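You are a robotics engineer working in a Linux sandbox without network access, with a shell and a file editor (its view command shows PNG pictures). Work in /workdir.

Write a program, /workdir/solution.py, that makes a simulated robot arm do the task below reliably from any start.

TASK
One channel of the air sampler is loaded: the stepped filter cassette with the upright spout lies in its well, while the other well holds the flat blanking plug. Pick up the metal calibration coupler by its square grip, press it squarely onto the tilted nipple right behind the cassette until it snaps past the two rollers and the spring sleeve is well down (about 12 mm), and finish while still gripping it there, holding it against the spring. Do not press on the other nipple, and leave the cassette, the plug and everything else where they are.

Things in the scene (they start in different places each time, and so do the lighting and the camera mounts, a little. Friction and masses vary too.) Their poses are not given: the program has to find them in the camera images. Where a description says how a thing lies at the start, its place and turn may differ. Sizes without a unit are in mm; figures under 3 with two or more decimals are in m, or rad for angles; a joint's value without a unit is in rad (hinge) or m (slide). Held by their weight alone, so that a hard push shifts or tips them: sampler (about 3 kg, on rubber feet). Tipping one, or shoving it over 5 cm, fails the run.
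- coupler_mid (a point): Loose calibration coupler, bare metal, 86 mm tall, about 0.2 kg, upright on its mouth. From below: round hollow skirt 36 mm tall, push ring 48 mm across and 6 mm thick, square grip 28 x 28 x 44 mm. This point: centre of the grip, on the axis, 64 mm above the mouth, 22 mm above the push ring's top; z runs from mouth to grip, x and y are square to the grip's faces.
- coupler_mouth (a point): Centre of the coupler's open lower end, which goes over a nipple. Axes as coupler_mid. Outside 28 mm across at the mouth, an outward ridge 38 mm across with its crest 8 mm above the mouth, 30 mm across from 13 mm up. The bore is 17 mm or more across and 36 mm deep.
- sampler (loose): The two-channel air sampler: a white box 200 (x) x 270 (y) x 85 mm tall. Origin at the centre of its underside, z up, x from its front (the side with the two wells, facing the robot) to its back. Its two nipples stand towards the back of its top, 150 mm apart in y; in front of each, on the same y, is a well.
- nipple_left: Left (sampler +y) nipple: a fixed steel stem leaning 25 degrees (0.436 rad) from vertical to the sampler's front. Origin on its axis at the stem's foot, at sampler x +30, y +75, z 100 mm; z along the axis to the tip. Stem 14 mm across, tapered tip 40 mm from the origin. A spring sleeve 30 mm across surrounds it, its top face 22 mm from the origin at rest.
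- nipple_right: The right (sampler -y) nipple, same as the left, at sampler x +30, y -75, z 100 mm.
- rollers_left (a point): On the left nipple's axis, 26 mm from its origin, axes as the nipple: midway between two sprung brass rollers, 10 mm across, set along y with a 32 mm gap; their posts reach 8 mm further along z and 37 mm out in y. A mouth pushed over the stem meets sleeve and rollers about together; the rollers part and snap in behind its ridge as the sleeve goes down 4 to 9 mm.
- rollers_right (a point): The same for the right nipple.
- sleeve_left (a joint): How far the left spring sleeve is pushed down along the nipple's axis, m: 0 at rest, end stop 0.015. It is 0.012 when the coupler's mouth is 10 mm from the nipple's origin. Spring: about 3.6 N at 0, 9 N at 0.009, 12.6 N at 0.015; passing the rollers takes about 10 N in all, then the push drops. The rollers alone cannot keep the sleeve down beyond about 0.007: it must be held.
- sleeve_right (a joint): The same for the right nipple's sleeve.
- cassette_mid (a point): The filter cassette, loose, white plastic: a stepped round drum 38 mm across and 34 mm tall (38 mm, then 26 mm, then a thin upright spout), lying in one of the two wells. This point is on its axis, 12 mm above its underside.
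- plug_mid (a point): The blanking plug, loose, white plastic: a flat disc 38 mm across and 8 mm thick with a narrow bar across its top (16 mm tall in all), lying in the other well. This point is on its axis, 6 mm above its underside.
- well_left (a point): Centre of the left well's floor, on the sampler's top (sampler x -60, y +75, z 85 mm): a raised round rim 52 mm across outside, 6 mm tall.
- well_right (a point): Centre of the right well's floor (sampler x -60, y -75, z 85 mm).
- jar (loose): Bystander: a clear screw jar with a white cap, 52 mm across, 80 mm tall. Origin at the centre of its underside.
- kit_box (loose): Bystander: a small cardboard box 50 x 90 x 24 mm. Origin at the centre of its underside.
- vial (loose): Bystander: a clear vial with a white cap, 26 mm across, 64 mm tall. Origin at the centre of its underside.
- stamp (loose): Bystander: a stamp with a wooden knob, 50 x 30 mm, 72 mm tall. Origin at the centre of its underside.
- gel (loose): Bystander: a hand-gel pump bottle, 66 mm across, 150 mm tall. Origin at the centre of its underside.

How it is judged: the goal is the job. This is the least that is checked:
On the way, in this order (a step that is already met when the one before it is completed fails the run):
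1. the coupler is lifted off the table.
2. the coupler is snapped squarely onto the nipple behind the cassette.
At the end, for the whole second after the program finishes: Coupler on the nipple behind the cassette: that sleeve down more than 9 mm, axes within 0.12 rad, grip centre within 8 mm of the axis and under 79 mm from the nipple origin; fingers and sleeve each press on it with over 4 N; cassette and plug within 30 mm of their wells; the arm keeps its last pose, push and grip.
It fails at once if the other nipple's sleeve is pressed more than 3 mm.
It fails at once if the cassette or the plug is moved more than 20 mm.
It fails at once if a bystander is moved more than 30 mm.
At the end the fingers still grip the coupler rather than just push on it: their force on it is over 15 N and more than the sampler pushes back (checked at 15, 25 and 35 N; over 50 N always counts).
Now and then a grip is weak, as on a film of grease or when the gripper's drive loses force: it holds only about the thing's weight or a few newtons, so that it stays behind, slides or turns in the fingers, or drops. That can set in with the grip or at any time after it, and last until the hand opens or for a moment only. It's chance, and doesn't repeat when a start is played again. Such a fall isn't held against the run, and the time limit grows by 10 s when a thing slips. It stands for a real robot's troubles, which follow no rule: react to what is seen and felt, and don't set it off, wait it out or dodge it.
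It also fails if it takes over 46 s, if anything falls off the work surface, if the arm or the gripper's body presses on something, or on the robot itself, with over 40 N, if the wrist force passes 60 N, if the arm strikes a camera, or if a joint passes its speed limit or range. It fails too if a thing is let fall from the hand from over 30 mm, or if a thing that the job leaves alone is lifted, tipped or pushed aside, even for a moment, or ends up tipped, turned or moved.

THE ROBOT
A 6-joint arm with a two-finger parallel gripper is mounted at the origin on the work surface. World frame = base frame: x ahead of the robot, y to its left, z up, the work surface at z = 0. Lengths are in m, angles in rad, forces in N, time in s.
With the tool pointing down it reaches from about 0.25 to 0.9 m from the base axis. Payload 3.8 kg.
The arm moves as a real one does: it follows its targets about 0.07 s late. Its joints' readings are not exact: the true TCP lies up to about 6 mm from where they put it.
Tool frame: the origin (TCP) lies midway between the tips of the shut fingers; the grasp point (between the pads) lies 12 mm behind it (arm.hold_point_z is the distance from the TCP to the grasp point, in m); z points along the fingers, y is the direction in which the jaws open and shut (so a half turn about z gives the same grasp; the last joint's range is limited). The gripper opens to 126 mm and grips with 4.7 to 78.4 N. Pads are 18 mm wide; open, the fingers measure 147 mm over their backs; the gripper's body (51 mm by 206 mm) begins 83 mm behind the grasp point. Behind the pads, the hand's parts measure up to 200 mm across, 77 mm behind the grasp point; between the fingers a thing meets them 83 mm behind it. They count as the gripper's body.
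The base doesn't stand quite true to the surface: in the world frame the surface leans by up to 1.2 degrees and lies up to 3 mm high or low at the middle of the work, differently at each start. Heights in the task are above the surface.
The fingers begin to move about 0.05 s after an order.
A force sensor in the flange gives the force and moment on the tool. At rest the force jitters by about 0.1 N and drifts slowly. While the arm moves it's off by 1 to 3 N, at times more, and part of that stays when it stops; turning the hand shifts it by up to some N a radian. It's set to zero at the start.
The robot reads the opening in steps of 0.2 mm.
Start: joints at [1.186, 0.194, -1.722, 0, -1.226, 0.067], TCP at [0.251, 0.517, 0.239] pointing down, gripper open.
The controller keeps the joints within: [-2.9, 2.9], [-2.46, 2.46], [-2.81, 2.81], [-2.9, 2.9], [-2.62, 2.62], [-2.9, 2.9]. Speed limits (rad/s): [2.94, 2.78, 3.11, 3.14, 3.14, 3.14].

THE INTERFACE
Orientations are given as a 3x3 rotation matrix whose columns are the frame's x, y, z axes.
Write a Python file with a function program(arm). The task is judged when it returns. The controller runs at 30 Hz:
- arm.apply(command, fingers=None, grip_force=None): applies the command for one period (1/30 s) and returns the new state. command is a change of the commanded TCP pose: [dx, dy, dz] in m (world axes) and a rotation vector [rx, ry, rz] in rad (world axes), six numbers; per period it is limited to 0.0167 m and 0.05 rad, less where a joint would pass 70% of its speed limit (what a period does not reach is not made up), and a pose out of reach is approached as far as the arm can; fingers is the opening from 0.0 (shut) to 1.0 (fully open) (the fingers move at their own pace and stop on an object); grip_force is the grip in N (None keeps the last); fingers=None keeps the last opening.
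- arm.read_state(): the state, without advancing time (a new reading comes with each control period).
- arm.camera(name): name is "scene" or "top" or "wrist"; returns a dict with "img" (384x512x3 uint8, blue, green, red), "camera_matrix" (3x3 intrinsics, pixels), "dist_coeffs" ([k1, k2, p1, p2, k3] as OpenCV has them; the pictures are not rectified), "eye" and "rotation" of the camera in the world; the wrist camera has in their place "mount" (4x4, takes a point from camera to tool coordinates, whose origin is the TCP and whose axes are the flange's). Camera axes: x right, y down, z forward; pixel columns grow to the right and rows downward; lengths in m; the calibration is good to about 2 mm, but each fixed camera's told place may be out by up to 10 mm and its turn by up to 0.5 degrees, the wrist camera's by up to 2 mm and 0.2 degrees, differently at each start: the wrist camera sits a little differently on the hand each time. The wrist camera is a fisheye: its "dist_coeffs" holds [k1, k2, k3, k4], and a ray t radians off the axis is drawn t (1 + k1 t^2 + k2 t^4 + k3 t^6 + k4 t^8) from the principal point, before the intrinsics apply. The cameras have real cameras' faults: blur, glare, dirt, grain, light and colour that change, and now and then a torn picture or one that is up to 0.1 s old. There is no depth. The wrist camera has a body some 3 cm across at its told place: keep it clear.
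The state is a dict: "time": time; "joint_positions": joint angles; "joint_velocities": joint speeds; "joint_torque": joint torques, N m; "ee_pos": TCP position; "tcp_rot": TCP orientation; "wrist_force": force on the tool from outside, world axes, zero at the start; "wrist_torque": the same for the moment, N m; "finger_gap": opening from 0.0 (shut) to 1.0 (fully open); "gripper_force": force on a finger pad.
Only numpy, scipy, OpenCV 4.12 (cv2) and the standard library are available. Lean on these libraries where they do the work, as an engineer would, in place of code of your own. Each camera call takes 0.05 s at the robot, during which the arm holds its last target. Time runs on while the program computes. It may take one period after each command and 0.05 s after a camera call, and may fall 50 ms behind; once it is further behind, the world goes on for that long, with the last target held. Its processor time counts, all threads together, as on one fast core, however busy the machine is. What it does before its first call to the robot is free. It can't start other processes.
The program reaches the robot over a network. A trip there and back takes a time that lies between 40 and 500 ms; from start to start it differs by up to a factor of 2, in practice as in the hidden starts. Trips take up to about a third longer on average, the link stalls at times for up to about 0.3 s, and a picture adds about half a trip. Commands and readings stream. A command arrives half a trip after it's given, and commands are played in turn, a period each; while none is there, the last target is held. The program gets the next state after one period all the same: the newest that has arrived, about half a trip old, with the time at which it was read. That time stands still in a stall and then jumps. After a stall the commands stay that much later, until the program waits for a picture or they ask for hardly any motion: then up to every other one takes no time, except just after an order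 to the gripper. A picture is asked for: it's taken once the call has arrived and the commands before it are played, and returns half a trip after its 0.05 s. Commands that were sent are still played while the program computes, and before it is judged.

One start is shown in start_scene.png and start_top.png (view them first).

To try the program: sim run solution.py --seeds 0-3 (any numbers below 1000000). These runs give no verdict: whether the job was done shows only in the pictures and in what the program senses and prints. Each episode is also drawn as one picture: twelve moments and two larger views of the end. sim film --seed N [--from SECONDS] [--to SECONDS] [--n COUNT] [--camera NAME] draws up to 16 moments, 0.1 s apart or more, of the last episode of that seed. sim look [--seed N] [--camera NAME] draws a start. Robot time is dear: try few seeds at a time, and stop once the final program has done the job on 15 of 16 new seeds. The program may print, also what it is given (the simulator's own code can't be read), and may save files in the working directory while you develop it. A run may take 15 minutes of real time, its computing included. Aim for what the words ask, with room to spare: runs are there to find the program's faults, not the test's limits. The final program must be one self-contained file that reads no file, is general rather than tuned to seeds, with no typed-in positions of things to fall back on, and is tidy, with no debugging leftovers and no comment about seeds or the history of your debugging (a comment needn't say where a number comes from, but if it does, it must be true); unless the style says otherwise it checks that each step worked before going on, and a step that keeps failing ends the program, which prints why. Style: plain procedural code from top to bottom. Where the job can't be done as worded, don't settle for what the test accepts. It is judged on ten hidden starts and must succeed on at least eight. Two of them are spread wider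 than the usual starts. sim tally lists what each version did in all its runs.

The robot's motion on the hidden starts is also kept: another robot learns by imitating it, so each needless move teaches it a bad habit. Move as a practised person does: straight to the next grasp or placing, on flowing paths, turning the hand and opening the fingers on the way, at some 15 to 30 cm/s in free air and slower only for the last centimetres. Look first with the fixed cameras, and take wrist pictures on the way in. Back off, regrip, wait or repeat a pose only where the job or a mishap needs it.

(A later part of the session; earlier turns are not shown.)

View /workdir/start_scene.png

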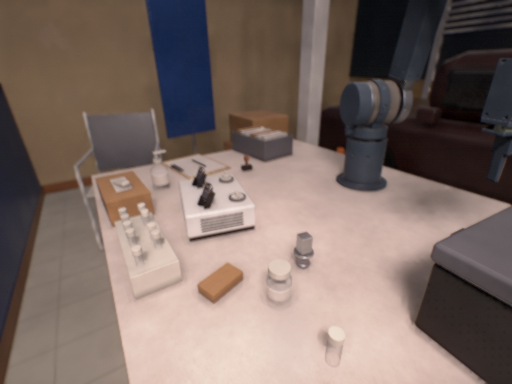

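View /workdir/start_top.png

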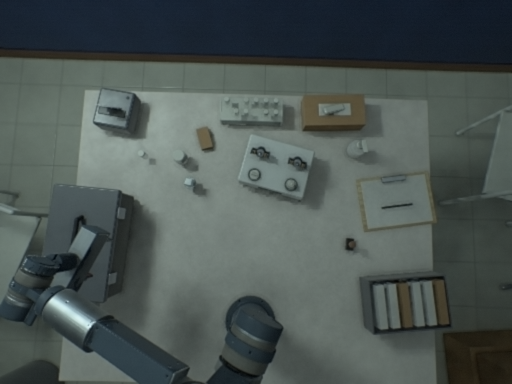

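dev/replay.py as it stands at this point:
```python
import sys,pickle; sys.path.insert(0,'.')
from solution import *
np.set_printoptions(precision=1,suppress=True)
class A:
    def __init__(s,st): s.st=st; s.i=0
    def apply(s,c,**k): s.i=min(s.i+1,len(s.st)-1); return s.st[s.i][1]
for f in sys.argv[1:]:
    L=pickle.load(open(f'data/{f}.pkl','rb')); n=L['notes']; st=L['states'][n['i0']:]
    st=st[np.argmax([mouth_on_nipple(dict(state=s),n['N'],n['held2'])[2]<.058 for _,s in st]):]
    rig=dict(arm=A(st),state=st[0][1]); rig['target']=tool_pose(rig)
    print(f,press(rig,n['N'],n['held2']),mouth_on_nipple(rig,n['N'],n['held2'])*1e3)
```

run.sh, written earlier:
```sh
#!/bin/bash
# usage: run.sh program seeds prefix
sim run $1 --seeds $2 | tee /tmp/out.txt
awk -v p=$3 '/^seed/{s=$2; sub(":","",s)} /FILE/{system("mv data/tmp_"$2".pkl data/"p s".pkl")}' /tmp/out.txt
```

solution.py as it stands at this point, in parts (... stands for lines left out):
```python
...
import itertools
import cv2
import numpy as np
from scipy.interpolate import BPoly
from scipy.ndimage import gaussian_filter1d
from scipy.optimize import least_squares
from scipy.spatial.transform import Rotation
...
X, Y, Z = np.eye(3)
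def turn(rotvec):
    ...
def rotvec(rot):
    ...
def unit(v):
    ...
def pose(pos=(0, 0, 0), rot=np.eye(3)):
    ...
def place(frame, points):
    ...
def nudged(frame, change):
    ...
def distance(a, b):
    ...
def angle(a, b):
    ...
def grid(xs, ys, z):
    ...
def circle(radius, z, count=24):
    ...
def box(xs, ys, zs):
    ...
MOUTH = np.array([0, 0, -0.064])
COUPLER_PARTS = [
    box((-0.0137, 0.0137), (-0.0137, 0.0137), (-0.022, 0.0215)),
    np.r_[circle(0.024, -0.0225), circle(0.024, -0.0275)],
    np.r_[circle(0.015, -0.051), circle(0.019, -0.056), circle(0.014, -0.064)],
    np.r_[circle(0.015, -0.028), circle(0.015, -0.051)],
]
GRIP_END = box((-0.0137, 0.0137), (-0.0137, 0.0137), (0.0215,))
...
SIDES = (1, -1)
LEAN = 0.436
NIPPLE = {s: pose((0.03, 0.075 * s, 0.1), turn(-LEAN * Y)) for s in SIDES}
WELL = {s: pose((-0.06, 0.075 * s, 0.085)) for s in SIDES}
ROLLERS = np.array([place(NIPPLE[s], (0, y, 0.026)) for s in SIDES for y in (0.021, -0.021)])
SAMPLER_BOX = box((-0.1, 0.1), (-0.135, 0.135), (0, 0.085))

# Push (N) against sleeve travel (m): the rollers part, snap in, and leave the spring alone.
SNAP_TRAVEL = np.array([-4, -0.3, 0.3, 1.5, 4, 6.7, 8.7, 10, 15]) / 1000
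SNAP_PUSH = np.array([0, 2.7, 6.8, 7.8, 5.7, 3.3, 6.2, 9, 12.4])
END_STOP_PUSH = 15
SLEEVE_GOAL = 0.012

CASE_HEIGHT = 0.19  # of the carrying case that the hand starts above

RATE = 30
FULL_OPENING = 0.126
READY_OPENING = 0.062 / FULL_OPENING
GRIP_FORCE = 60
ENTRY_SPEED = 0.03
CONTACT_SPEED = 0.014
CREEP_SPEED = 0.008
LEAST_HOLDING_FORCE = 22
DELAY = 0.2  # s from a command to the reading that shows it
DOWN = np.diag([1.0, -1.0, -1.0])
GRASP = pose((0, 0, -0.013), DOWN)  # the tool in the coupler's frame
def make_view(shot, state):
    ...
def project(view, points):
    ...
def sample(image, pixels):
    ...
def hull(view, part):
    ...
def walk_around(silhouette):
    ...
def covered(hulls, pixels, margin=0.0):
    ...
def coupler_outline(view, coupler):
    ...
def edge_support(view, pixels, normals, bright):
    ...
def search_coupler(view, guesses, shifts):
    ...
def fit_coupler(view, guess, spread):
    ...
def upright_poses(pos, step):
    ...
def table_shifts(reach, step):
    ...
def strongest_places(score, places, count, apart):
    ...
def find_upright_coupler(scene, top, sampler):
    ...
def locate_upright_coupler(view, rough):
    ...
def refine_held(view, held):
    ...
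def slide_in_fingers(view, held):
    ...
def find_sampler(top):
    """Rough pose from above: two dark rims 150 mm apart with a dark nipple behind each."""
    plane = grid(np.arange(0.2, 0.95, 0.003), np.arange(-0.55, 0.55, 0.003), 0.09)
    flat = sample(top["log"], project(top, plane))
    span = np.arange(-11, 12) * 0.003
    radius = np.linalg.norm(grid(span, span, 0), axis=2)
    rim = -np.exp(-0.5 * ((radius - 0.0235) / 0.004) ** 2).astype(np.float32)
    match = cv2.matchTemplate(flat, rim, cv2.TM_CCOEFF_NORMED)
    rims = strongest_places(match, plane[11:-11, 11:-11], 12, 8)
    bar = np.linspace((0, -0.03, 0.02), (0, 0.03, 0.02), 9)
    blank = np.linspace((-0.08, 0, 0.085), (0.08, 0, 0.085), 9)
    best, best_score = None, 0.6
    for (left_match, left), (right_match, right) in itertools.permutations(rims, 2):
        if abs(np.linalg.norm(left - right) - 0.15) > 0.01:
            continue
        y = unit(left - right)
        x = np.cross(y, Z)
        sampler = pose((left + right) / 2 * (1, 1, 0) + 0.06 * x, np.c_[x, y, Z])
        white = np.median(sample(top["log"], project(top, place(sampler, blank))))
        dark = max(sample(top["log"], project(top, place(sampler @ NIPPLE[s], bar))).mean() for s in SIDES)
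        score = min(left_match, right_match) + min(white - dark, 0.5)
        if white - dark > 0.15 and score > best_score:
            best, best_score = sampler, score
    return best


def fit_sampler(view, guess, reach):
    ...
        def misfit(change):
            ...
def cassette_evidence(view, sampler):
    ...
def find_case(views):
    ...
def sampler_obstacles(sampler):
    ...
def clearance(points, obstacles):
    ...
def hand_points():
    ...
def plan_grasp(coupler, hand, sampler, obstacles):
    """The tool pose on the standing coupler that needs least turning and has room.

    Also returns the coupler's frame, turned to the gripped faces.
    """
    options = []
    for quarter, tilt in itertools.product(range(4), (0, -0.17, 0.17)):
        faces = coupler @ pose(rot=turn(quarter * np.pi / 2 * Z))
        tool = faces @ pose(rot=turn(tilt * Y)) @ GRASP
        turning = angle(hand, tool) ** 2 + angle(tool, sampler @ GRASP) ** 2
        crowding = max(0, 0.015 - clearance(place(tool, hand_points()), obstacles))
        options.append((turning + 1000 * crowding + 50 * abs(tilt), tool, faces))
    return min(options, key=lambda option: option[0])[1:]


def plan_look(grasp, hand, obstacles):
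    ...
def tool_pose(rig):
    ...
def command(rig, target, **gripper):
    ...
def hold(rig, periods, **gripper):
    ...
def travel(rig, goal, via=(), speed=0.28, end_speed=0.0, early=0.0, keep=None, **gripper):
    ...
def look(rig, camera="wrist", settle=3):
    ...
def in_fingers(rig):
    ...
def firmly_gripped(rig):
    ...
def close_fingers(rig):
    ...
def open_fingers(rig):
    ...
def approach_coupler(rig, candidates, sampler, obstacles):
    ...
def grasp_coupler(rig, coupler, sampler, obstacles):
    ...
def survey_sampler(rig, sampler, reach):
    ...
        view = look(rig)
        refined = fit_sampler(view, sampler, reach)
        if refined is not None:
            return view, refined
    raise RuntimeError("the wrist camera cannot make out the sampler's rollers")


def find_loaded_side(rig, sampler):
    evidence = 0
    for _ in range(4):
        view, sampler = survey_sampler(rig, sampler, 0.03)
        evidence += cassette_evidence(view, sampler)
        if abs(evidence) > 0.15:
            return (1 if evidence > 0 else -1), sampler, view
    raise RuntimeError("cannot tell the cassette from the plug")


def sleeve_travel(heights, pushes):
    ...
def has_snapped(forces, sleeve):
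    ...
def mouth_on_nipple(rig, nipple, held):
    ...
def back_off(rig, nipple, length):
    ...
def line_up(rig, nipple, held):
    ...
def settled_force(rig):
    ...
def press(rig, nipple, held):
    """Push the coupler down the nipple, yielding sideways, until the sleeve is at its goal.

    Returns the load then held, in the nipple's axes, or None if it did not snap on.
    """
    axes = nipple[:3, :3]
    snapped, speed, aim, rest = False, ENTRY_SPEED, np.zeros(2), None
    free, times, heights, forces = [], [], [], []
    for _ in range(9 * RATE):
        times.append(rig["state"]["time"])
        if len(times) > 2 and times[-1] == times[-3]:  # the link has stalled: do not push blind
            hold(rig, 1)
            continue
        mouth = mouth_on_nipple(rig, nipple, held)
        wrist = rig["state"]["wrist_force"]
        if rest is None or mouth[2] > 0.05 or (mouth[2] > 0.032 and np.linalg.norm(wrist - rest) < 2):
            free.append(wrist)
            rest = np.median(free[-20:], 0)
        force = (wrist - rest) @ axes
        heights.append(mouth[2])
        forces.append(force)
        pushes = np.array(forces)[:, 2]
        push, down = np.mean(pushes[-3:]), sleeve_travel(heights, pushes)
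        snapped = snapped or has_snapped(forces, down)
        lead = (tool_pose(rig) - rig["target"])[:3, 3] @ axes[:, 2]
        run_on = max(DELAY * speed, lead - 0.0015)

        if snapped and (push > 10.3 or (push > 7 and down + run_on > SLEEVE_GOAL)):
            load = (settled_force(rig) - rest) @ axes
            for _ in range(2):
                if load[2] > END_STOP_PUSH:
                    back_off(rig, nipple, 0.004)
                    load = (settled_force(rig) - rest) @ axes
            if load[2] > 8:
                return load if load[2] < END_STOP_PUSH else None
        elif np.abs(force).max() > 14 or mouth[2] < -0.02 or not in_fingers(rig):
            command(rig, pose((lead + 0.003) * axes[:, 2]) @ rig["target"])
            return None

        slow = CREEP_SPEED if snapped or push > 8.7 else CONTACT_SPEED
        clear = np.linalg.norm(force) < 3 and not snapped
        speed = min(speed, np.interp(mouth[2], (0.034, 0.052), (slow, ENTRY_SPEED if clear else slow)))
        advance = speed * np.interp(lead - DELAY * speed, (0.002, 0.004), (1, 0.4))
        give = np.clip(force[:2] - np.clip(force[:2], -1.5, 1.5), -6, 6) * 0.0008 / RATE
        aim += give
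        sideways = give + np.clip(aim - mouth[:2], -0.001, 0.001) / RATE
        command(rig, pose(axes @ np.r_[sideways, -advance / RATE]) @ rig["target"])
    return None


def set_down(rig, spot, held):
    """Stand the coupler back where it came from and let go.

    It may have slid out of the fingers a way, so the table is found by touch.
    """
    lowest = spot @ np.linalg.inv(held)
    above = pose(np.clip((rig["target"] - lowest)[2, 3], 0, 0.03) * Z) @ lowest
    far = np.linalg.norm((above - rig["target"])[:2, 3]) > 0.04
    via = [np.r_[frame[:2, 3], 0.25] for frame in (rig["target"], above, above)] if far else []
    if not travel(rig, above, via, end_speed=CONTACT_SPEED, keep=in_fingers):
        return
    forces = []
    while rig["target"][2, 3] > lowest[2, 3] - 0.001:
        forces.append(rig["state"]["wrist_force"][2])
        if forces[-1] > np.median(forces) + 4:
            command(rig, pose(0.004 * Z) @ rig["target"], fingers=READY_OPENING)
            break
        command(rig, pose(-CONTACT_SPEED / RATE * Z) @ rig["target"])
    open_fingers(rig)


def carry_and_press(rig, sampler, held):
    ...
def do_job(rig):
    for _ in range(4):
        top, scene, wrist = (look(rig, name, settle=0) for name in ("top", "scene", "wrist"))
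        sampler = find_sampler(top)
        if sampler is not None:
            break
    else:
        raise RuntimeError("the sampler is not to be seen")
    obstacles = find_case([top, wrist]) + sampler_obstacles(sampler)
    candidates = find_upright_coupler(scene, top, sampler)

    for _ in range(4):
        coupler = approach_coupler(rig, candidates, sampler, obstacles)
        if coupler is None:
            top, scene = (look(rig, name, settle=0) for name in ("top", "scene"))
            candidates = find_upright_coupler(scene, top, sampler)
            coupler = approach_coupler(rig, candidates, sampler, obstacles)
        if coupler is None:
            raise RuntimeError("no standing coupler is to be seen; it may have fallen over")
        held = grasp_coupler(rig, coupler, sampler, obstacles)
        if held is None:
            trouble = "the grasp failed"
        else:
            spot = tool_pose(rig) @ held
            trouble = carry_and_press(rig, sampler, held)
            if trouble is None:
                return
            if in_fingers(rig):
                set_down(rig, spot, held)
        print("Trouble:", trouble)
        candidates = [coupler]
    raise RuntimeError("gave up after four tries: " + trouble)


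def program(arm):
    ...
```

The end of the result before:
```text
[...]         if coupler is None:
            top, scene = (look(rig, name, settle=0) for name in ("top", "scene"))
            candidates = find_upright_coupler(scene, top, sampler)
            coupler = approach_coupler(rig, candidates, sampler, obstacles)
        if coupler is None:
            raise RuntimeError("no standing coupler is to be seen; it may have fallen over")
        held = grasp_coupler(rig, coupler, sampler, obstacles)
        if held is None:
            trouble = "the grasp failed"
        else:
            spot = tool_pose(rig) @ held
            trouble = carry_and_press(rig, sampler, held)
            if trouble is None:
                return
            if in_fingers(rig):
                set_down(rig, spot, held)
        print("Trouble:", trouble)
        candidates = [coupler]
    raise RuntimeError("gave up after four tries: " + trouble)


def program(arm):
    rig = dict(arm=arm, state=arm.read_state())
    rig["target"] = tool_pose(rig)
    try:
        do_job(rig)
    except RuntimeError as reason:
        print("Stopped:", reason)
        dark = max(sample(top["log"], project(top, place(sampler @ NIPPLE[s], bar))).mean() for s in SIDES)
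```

```bash
cd /workdir; python3 - <<'E'
s=open('solution.py').read()
def rep(a,b):
    global s
    assert a in s,a
    s=s.replace(a,b)
rep("    free, times, heights, forces =","    trust_curve = True\n    free, times, heights, forces =")
rep('''        if snapped and (push > 10.3 or (push > 7 and down + run_on > SLEEVE_GOAL)):''','''        deep_enough = trust_curve and push > 7 and down + run_on > SLEEVE_GOAL
        if snapped and (deep_enough or push > GOAL_PUSH):''')
rep('''            if load[2] > 8:
                return load if load[2] < END_STOP_PUSH else None
''','''            if load[2] > GOAL_PUSH - 1:
                return load if load[2] < END_STOP_PUSH else None
            trust_curve = False  # the fingers may be sliding: go on by the spring's force alone
''')
rep("END_STOP_PUSH = 15\nSLEEVE_GOAL = 0.012\n","SLEEVE_GOAL = 0.012\nGOAL_PUSH = 10.3\nEND_STOP_PUSH = 15\n")
rep('''            if in_fingers(rig):
                set_down''','''            hold(rig, 8)  # until the readings show whether the coupler is still there
            if in_fingers(rig):
                set_down''')
rep('''    while rig["target"][2, 3] > lowest''','''    while in_fingers(rig) and rig["target"][2, 3] > lowest''')
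rep('''        dark = max(sample(top["log"], project(top, place(sampler @ NIPPLE[s], bar))).mean() for s in SIDES)''','''        bars = np.array([place(sampler @ NIPPLE[s], bar) for s in SIDES])
        dark = sample(top["log"], project(top, bars)).mean(1).max()''')
rep('''def find_loaded_side(rig, sampler):
''','''def find_loaded_side(rig, sampler):
    """Returns the cassette's side, the sampler's refined pose and the last picture."""
''')
open('solution.py','w').write(s)
E
python3 dev/replay.py d8 e7 c9 c4 && sim run solution.py --seeds 100-107
```

```text
d8 [-1.4 -0.6 10.2] [ 0.2 -0.4 11. ]
e7 [-2.7 -1.5 10.2] [ 1.4 -0.7  5.2]
c9 None [2.7 0.1 3.5]
c4 None [0.7 1.2 5.7]
seed 100: ran (29.47 s, 0.53 s of it while the program computed)
  peaks (forces smoothed over 0.04 s; joint_speed as a share of its limit): {'wrist_N': 19.4, 'joint_speed': 0.39}
  printed:
    Trouble: the grip gave way
    Trouble: the grip gave way
    Snapped onto the left nipple: pushing with 10.3 N, side load 1.1 N, grip 60 N.
seed 101: ran (19.28 s, 0.44 s of it while the program computed)
  peaks (forces smoothed over 0.04 s; joint_speed as a share of its limit): {'wrist_N': 7.58, 'joint_speed': 0.3}
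  printed:
    Trouble: the grip gave way
    Snapped onto the right nipple: pushing with 10.1 N, side load 1.9 N, grip 60 N.
seed 102: ran (13.43 s, 0.37 s of it while the program computed)
  peaks (forces smoothed over 0.04 s; joint_speed as a share of its limit): {'wrist_N': 8.78, 'joint_speed': 0.28}
  printed:
    Snapped onto the right nipple: pushing with 10.1 N, side load 1.8 N, grip 60 N.
seed 103: ran (13.39 s, 0.4 s of it while the program computed)
  peaks (forces smoothed over 0.04 s; joint_speed as a share of its limit): {'wrist_N': 8.06, 'joint_speed': 0.3}
  printed:
    Snapped onto the left nipple: pushing with 10.2 N, side load 1.6 N, grip 59 N.
seed 104: ran (12.21 s, 0.39 s of it while the program computed)
  peaks (forces smoothed over 0.04 s; joint_speed as a share of its limit): {'wrist_N': 7.9, 'joint_speed': 0.28}
  printed:
    Snapped onto the left nipple: pushing with 10.1 N, side load 0.1 N, grip 60 N.
seed 105: ran (14.06 s, 0.45 s of it while the program computed)
  peaks (forces smoothed over 0.04 s; joint_speed as a share of its limit): {'wrist_N': 9.46, 'joint_speed': 0.31}
  printed:
    Snapped onto the right nipple: pushing with 10.4 N, side load 2.9 N, grip 59 N.
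seed 106: ran (13.1 s, 0.38 s of it while the program computed)
  peaks (forces smoothed over 0.04 s; joint_speed as a share of its limit): {'wrist_N': 8.39, 'joint_speed': 0.3}
  printed:
    Snapped onto the left nipple: pushing with 10.0 N, side load 0.9 N, grip 60 N.
seed 107: ran (12.97 s, 0.4 s of it while the program computed)
  peaks (forces smoothed over 0.04 s; joint_speed as a share of its limit): {'wrist_N': 8.09, 'joint_speed': 0.26}
  printed:
    Snapped onto the right nipple: pushing with 9.9 N, side load 1.9 N, grip 60 N.
seed 100 drawn, picture: /workdir/pics/film_56_100.png
seed 101 drawn, picture: /workdir/pics/film_56_101.png
seed 102 drawn, picture: /workdir/pics/film_56_102.png
seed 103 drawn, picture: /workdir/pics/film_56_103.png
seed 104 drawn, picture: /workdir/pics/film_56_104.png
seed 105 drawn, picture: /workdir/pics/film_56_105.png
seed 106 drawn, picture: /workdir/pics/film_56_106.png
seed 107 drawn, picture: /workdir/pics/film_56_107.png
8 run
```

```bash
cd /workdir; cp pics/film_56_100.png pics/z2.png; cat solution.py dev/wrap.py > dev/p3.py; dev/run.sh dev/p3.py 100-101 g | grep -v 'drawn\|slide_in.*0.000\|refine\|fit_s'; python3 - <<'E'
import pickle,numpy as np
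np.set_printoptions(precision=1,suppress=True)
for f in('g100','g101'):
  L=pickle.load(open(f'data/{f}.pkl','rb')); p=0; print(f)
  for c,s in L['states']:
    if abs(s['gripper_force']-p)>2.5: p=s['gripper_force']; print(s['time'],s['ee_pos']*1e3,round(s['finger_gap']*126,1),round(p,1),s['wrist_force'])
E
```

View /workdir/pics/z2.png

```text
seed 100: ran (13.06 s, 0.39 s of it while the program computed)
  peaks (forces smoothed over 0.04 s; joint_speed as a share of its limit): {'wrist_N': 7.96, 'joint_speed': 0.29}
  printed:
    2.7 locate_upright_coupler (0.514, <[610.4 364.   62.8] [-0.  -0.  59.6]>)
    4.4 grasp_coupler <[  0.1  -0.  -12.7] [0. 0. 0.]>
    7.1 cassette_evidence 0.624
    11.7 press [ 1.07 -0.3   9.87]
    Snapped onto the left nipple: pushing with 9.9 N, side load 1.1 N, grip 60 N.
    END sleeve 11.9 mouth [-2.02 -0.29 14.29] F [ 1.07 -0.3   9.87] grip 60
    FILE 370299246
seed 101: ran (12.92 s, 0.38 s of it while the program computed)
  peaks (forces smoothed over 0.04 s; joint_speed as a share of its limit): {'wrist_N': 8.23, 'joint_speed': 0.31}
  printed:
    2.5 locate_upright_coupler (0.542, <[413.6 271.4  60.6] [-0.1  0.1 78.5]>)
    4.3 grasp_coupler <[ -0.8   0.  -12.9] [0. 0. 0.]>
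    6.4 cassette_evidence -0.694
    11.5 press [ 2.1   0.86 10.59]
    Snapped onto the right nipple: pushing with 10.6 N, side load 2.3 N, grip 59 N.
    END sleeve 13.1 mouth [-1.16  0.4  15.31] F [ 2.1   0.86 10.59] grip 59
    FILE 312051511
2 run
g100
4.3667 [610.8 363.8  50.2] 27.6 59.9 [ 1.2 -0.7  0.9]
g101
4.2583 [413.2 272.3  47.7] 27.8 59.5 [-0.9 -0.3  0.3]
```

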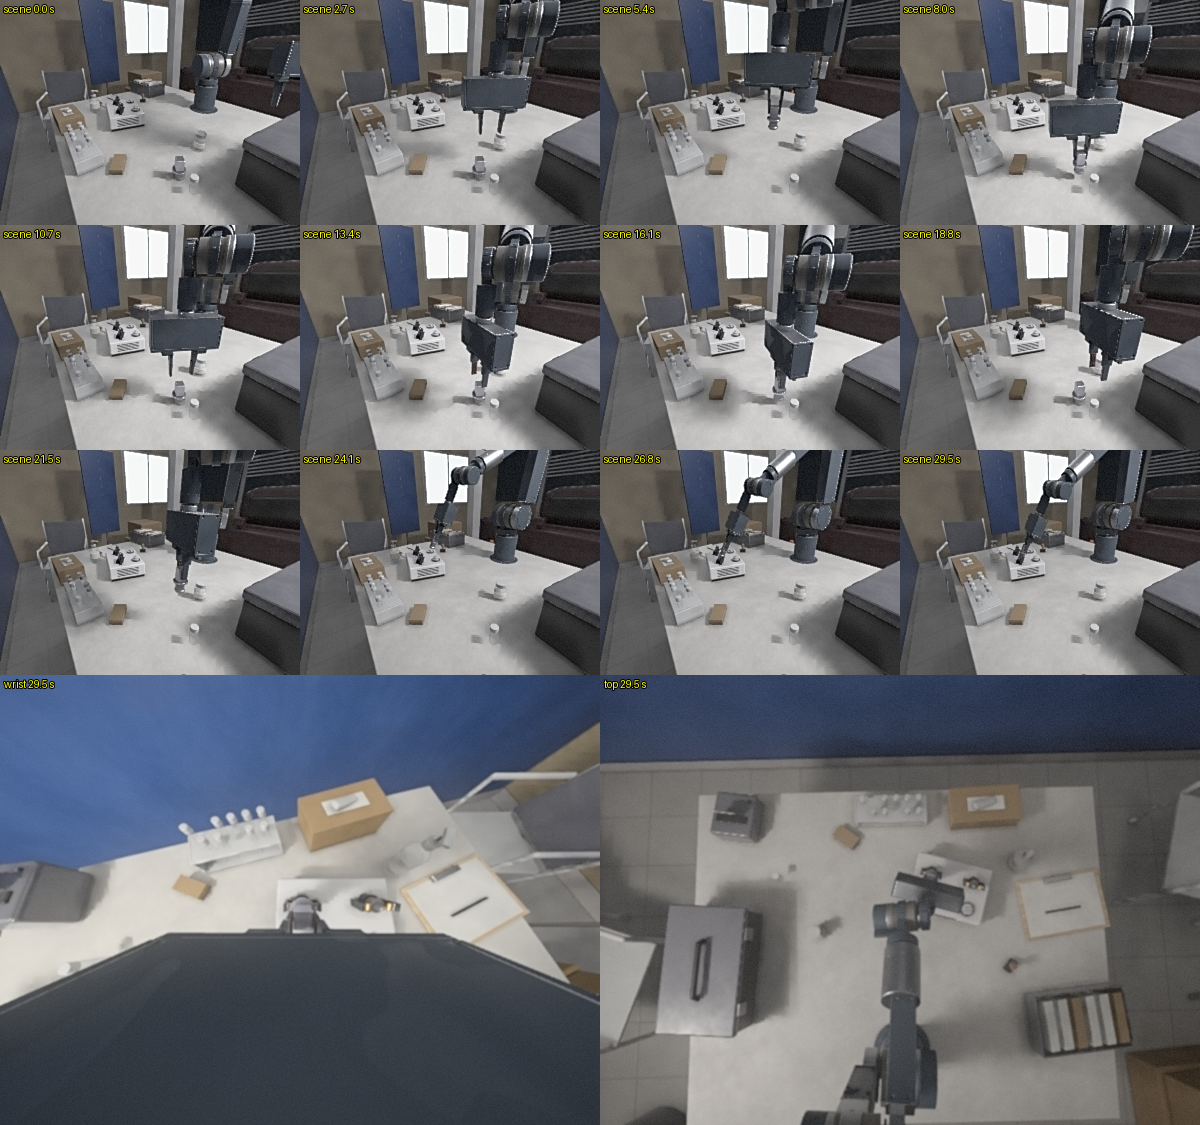

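```bash
cd /workdir; sed -i 's/turning = angle(hand, tool) \*\* 2/turning = 2 * angle(hand, tool) ** 2/; s/1000 \* crowding + 50 \* abs(tilt)/2000 * crowding + 100 * abs(tilt)/' solution.py; python3 dev/t7.py | head -4; sim run solution.py --seeds 200-207 | grep -v drawn
```

```text
250 [0.026 0.009 0.004 0.009 0.023 0.282 0.141 0.07 ]
[[0.041 0.012 0.004 0.01  0.063 0.461 0.404 0.082]
 [0.041 0.009 0.007 0.01  0.071 0.419 0.399 0.09 ]
 [0.041 0.01  0.01  0.01  0.065 0.292 0.415 0.084]
seed 200: ran (12.72 s, 0.36 s of it while the program computed)
  peaks (forces smoothed over 0.04 s; joint_speed as a share of its limit): {'wrist_N': 8.22, 'joint_speed': 0.28}
  printed:
    Snapped onto the left nipple: pushing with 9.9 N, side load 1.8 N, grip 59 N.
seed 201: ran (12.9 s, 0.38 s of it while the program computed)
  peaks (forces smoothed over 0.04 s; joint_speed as a share of its limit): {'wrist_N': 8.68, 'joint_speed': 0.28}
  printed:
    Snapped onto the left nipple: pushing with 10.4 N, side load 1.7 N, grip 59 N.
seed 202: ran (13.42 s, 0.43 s of it while the program computed)
  peaks (forces smoothed over 0.04 s; joint_speed as a share of its limit): {'wrist_N': 8.76, 'joint_speed': 0.32}
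  printed:
    Snapped onto the right nipple: pushing with 10.3 N, side load 3.5 N, grip 59 N.
seed 203: ran (13.48 s, 0.38 s of it while the program computed)
  peaks (forces smoothed over 0.04 s; joint_speed as a share of its limit): {'wrist_N': 8.08, 'joint_speed': 0.3}
  printed:
    Snapped onto the left nipple: pushing with 10.1 N, side load 0.8 N, grip 57 N.
seed 204: ran (12.97 s, 0.41 s of it while the program computed)
  peaks (forces smoothed over 0.04 s; joint_speed as a share of its limit): {'wrist_N': 8.29, 'joint_speed': 0.31}
  printed:
    Snapped onto the left nipple: pushing with 10.6 N, side load 1.7 N, grip 60 N.
seed 205: ran (12.96 s, 0.4 s of it while the program computed)
  peaks (forces smoothed over 0.04 s; joint_speed as a share of its limit): {'wrist_N': 8.06, 'joint_speed': 0.3}
  printed:
    Snapped onto the left nipple: pushing with 9.9 N, side load 0.4 N, grip 60 N.
seed 206: ran (12.87 s, 0.42 s of it while the program computed)
  peaks (forces smoothed over 0.04 s; joint_speed as a share of its limit): {'wrist_N': 7.85, 'joint_speed': 0.31}
  printed:
    Snapped onto the right nipple: pushing with 10.1 N, side load 2.1 N, grip 59 N.
seed 207: ran (12.74 s, 0.41 s of it while the program computed)
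  peaks (forces smoothed over 0.04 s; joint_speed as a share of its limit): {'wrist_N': 9.69, 'joint_speed': 0.3}
  printed:
    Snapped onto the right nipple: pushing with 10.7 N, side load 3.7 N, grip 60 N.
8 run
```

```bash
cd /workdir; sim run solution.py --seeds 208-215 | grep -v drawn
for s in $(seq 200 215); do for c in top scene; do cp $(sim look --seed $s --camera $c | awk '{print $2}') /tmp/l_${s}_$c.png; done; done
python3 - <<'E'
import cv2,numpy as np,glob
a=[];b=[]
def Z(x,f): x=x.astype(np.float32); return cv2.resize((x*250/np.percentile(x,99.5)).clip(0,255).astype(np.uint8),None,fx=f,fy=f,interpolation=cv2.INTER_CUBIC)
for s in range(200,216):
    x=Z(cv2.imread(f'/tmp/l_{s}_scene.png')[145:225,165:285],4); cv2.putText(x,str(s),(5,25),0,.9,(0,0,255),2); a.append(x)
    f=cv2.imread(glob.glob(f'pics/film_*_{s}.png')[0])
    st=cv2.resize(cv2.imread(f'/tmp/l_{s}_top.png'),(600,450))[100:290,130:450]
    y=np.hstack([np.vstack([Z(st,1),Z(f[775:965,730:1050],1)]),cv2.resize(Z(f[815:1005,260:340],2),(160,380))]); cv2.putText(y,str(s),(5,25),0,.7,(0,0,255),2); b.append(y)
for n,l in(('z1',a),('z2',b)): cv2.imwrite(f'pics/{n}.png',np.vstack([np.hstack(l[i:i+4]) for i in range(0,16,4)]))
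E
```

View /workdir/pics/z1.png

View /workdir/pics/z2.png

```text
seed 208: ran (13.99 s, 0.39 s of it while the program computed)
  peaks (forces smoothed over 0.04 s; joint_speed as a share of its limit): {'wrist_N': 9.09, 'joint_speed': 0.25}
  printed:
    Snapped onto the right nipple: pushing with 10.5 N, side load 1.5 N, grip 60 N.
seed 209: ran (12.47 s, 0.39 s of it while the program computed)
  peaks (forces smoothed over 0.04 s; joint_speed as a share of its limit): {'wrist_N': 7.52, 'joint_speed': 0.2}
  printed:
    Snapped onto the right nipple: pushing with 9.3 N, side load 1.0 N, grip 60 N.
seed 210: ran (12.65 s, 0.41 s of it while the program computed)
  peaks (forces smoothed over 0.04 s; joint_speed as a share of its limit): {'wrist_N': 7.88, 'joint_speed': 0.29}
  printed:
    Snapped onto the right nipple: pushing with 10.5 N, side load 1.2 N, grip 58 N.
seed 211: ran (12.96 s, 0.37 s of it while the program computed)
  peaks (forces smoothed over 0.04 s; joint_speed as a share of its limit): {'wrist_N': 8.3, 'joint_speed': 0.29}
  printed:
    Snapped onto the left nipple: pushing with 10.3 N, side load 1.7 N, grip 59 N.
seed 212: ran (13.45 s, 0.38 s of it while the program computed)
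  peaks (forces smoothed over 0.04 s; joint_speed as a share of its limit): {'wrist_N': 8.64, 'joint_speed': 0.26}
  printed:
    Snapped onto the right nipple: pushing with 9.8 N, side load 1.4 N, grip 59 N.
seed 213: ran (13.72 s, 0.38 s of it while the program computed)
  peaks (forces smoothed over 0.04 s; joint_speed as a share of its limit): {'wrist_N': 8.05, 'joint_speed': 0.3}
  printed:
    Snapped onto the left nipple: pushing with 9.9 N, side load 1.5 N, grip 60 N.
seed 214: ran (13.37 s, 0.38 s of it while the program computed)
  peaks (forces smoothed over 0.04 s; joint_speed as a share of its limit): {'wrist_N': 8.51, 'joint_speed': 0.29}
  printed:
    Snapped onto the right nipple: pushing with 9.5 N, side load 1.3 N, grip 60 N.
seed 215: ran (19.77 s, 0.47 s of it while the program computed)
  peaks (forces smoothed over 0.04 s; joint_speed as a share of its limit): {'wrist_N': 13.86, 'joint_speed': 0.34}
  printed:
    Trouble: the grip gave way
    Snapped onto the left nipple: pushing with 12.4 N, side load 8.7 N, grip 59 N.
8 run
```

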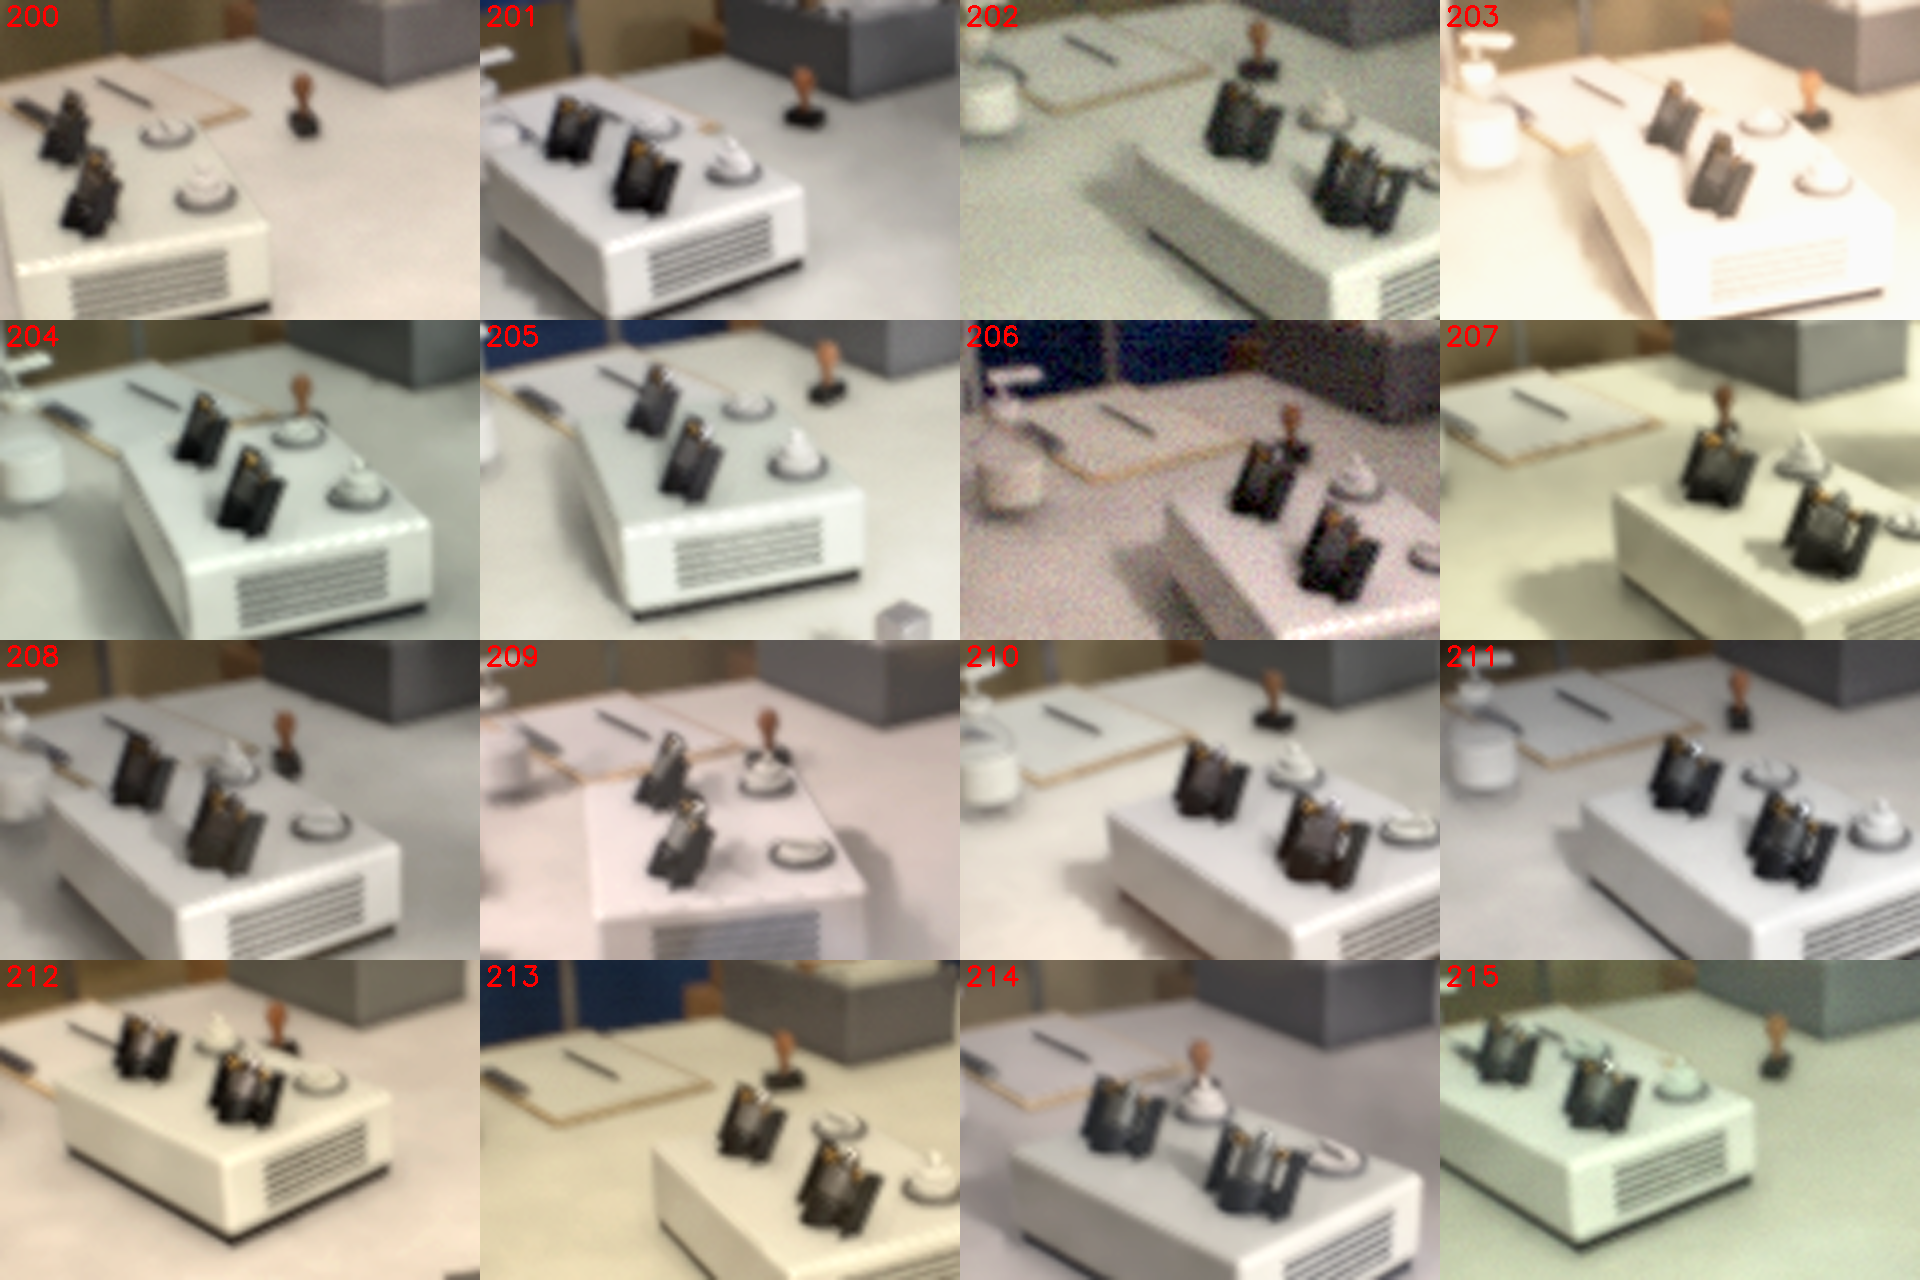

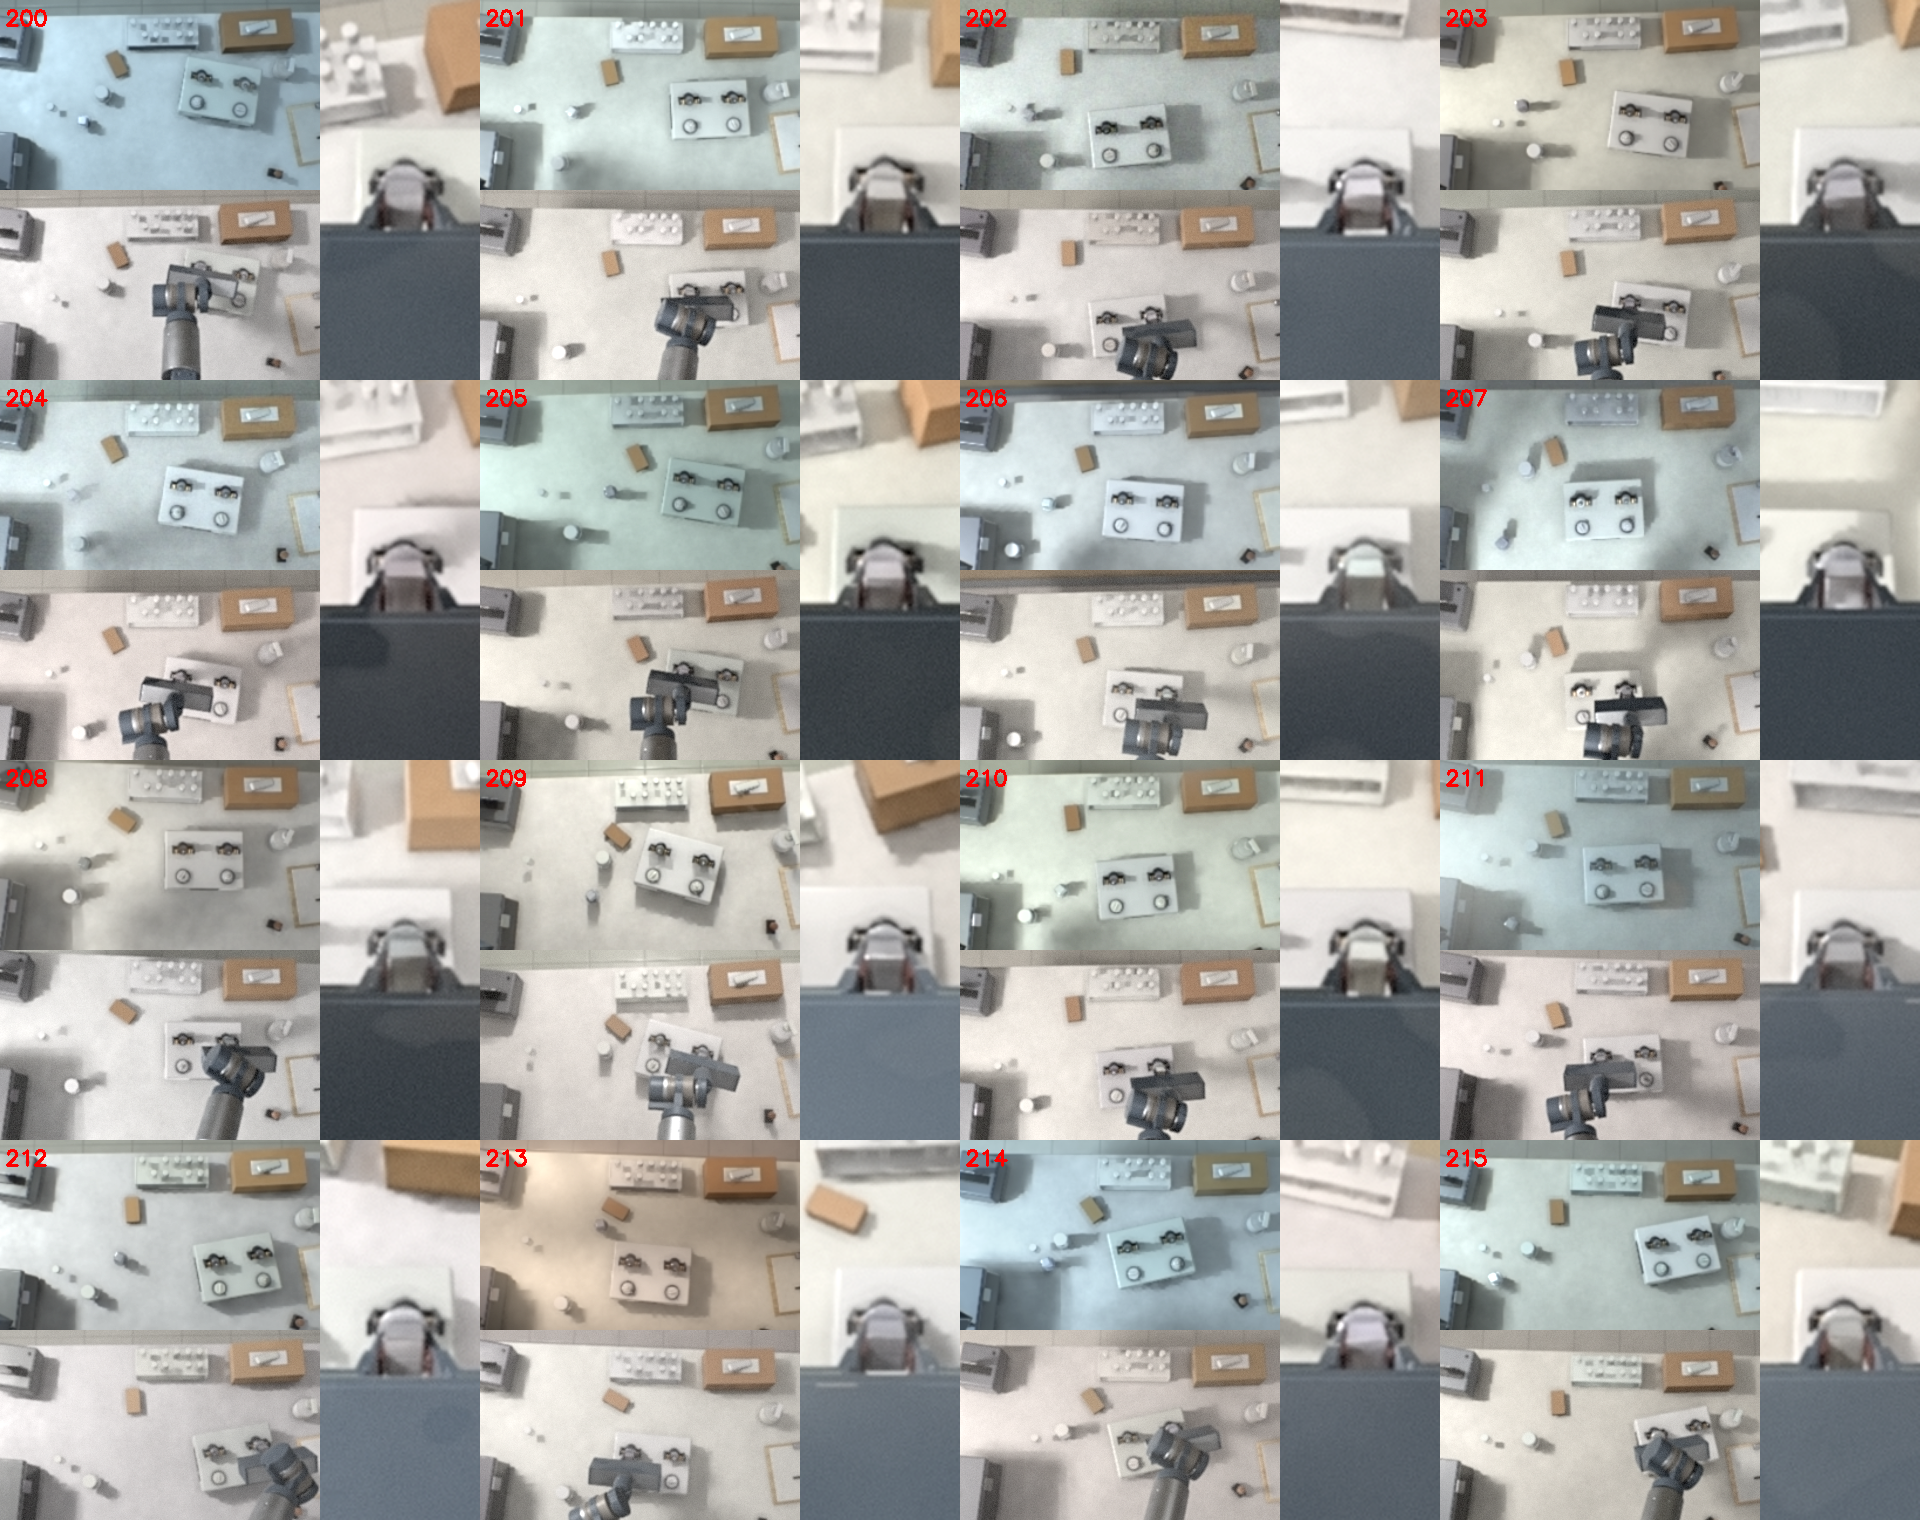

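```bash
cd /workdir; cp $(sim film --seed 215 --from 4 --to 19.7 --n 16 | awk '{print $2}') pics/z1.png; sim tally | tail -12; grep -n -i 'seed\|debug\|open(\|pickle' solution.py; wc -l solution.py
```

View /workdir/pics/z1.png

```text
version 6, dev/p3.py: 6 runs, on seeds 8-13; peak wrist force 9 N, highest fall 0 mm, largest shift of a thing to be left alone 0 mm
version 7, dev/fault_press.py: 1 runs, on seeds 14; peak wrist force 9 N, highest fall 10 mm, largest shift of a thing to be left alone 3 mm
version 8, dev/fault_slide.py: 1 runs, on seeds 15; peak wrist force 61 N, highest fall 0 mm, largest shift of a thing to be left alone 0 mm
version 9, dev/fault_drop.py: 2 runs, on seeds 2-3; peak wrist force 4 N, highest fall 133 mm, largest shift of a thing to be left alone 0 mm
version 10, dev/fault_press.py: 1 runs, on seeds 14; peak wrist force 19 N, highest fall 0 mm, largest shift of a thing to be left alone 0 mm
version 11, dev/fault_slide.py: 1 runs, on seeds 15; peak wrist force 13 N, highest fall 0 mm, largest shift of a thing to be left alone 0 mm
version 12, dev/fault_stay.py: 1 runs, on seeds 7; peak wrist force 36 N, highest fall 0 mm, largest shift of a thing to be left alone 2 mm
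version 13, dev/p3.py: 4 runs, on seeds 4-7; peak wrist force 6 N, highest fall 0 mm, largest shift of a thing to be left alone 0 mm
version 14, dev/p3.py: 2 runs, on seeds 6-7; peak wrist force 10 N, highest fall 0 mm, largest shift of a thing to be left alone 0 mm
version 15, solution.py: 8 runs, on seeds 100-107; peak wrist force 19 N, highest fall 0 mm, largest shift of a thing to be left alone 0 mm
version 16, dev/p3.py: 2 runs, on seeds 100-101; peak wrist force 8 N, highest fall 0 mm, largest shift of a thing to be left alone 0 mm
version 17, solution.py as it stands: 16 runs, on seeds 200-215; peak wrist force 14 N, highest fall 0 mm, largest shift of a thing to be left alone 0 mm
824 solution.py
```

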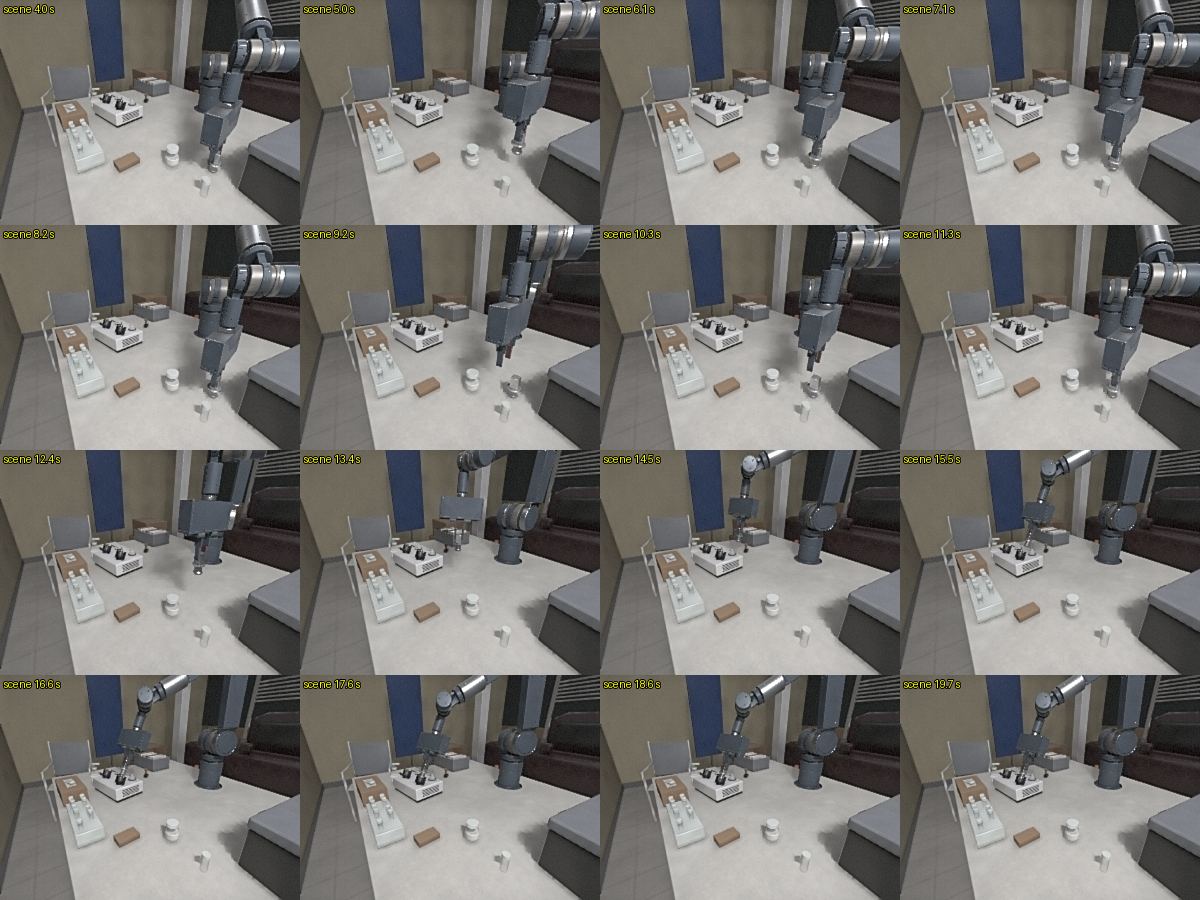

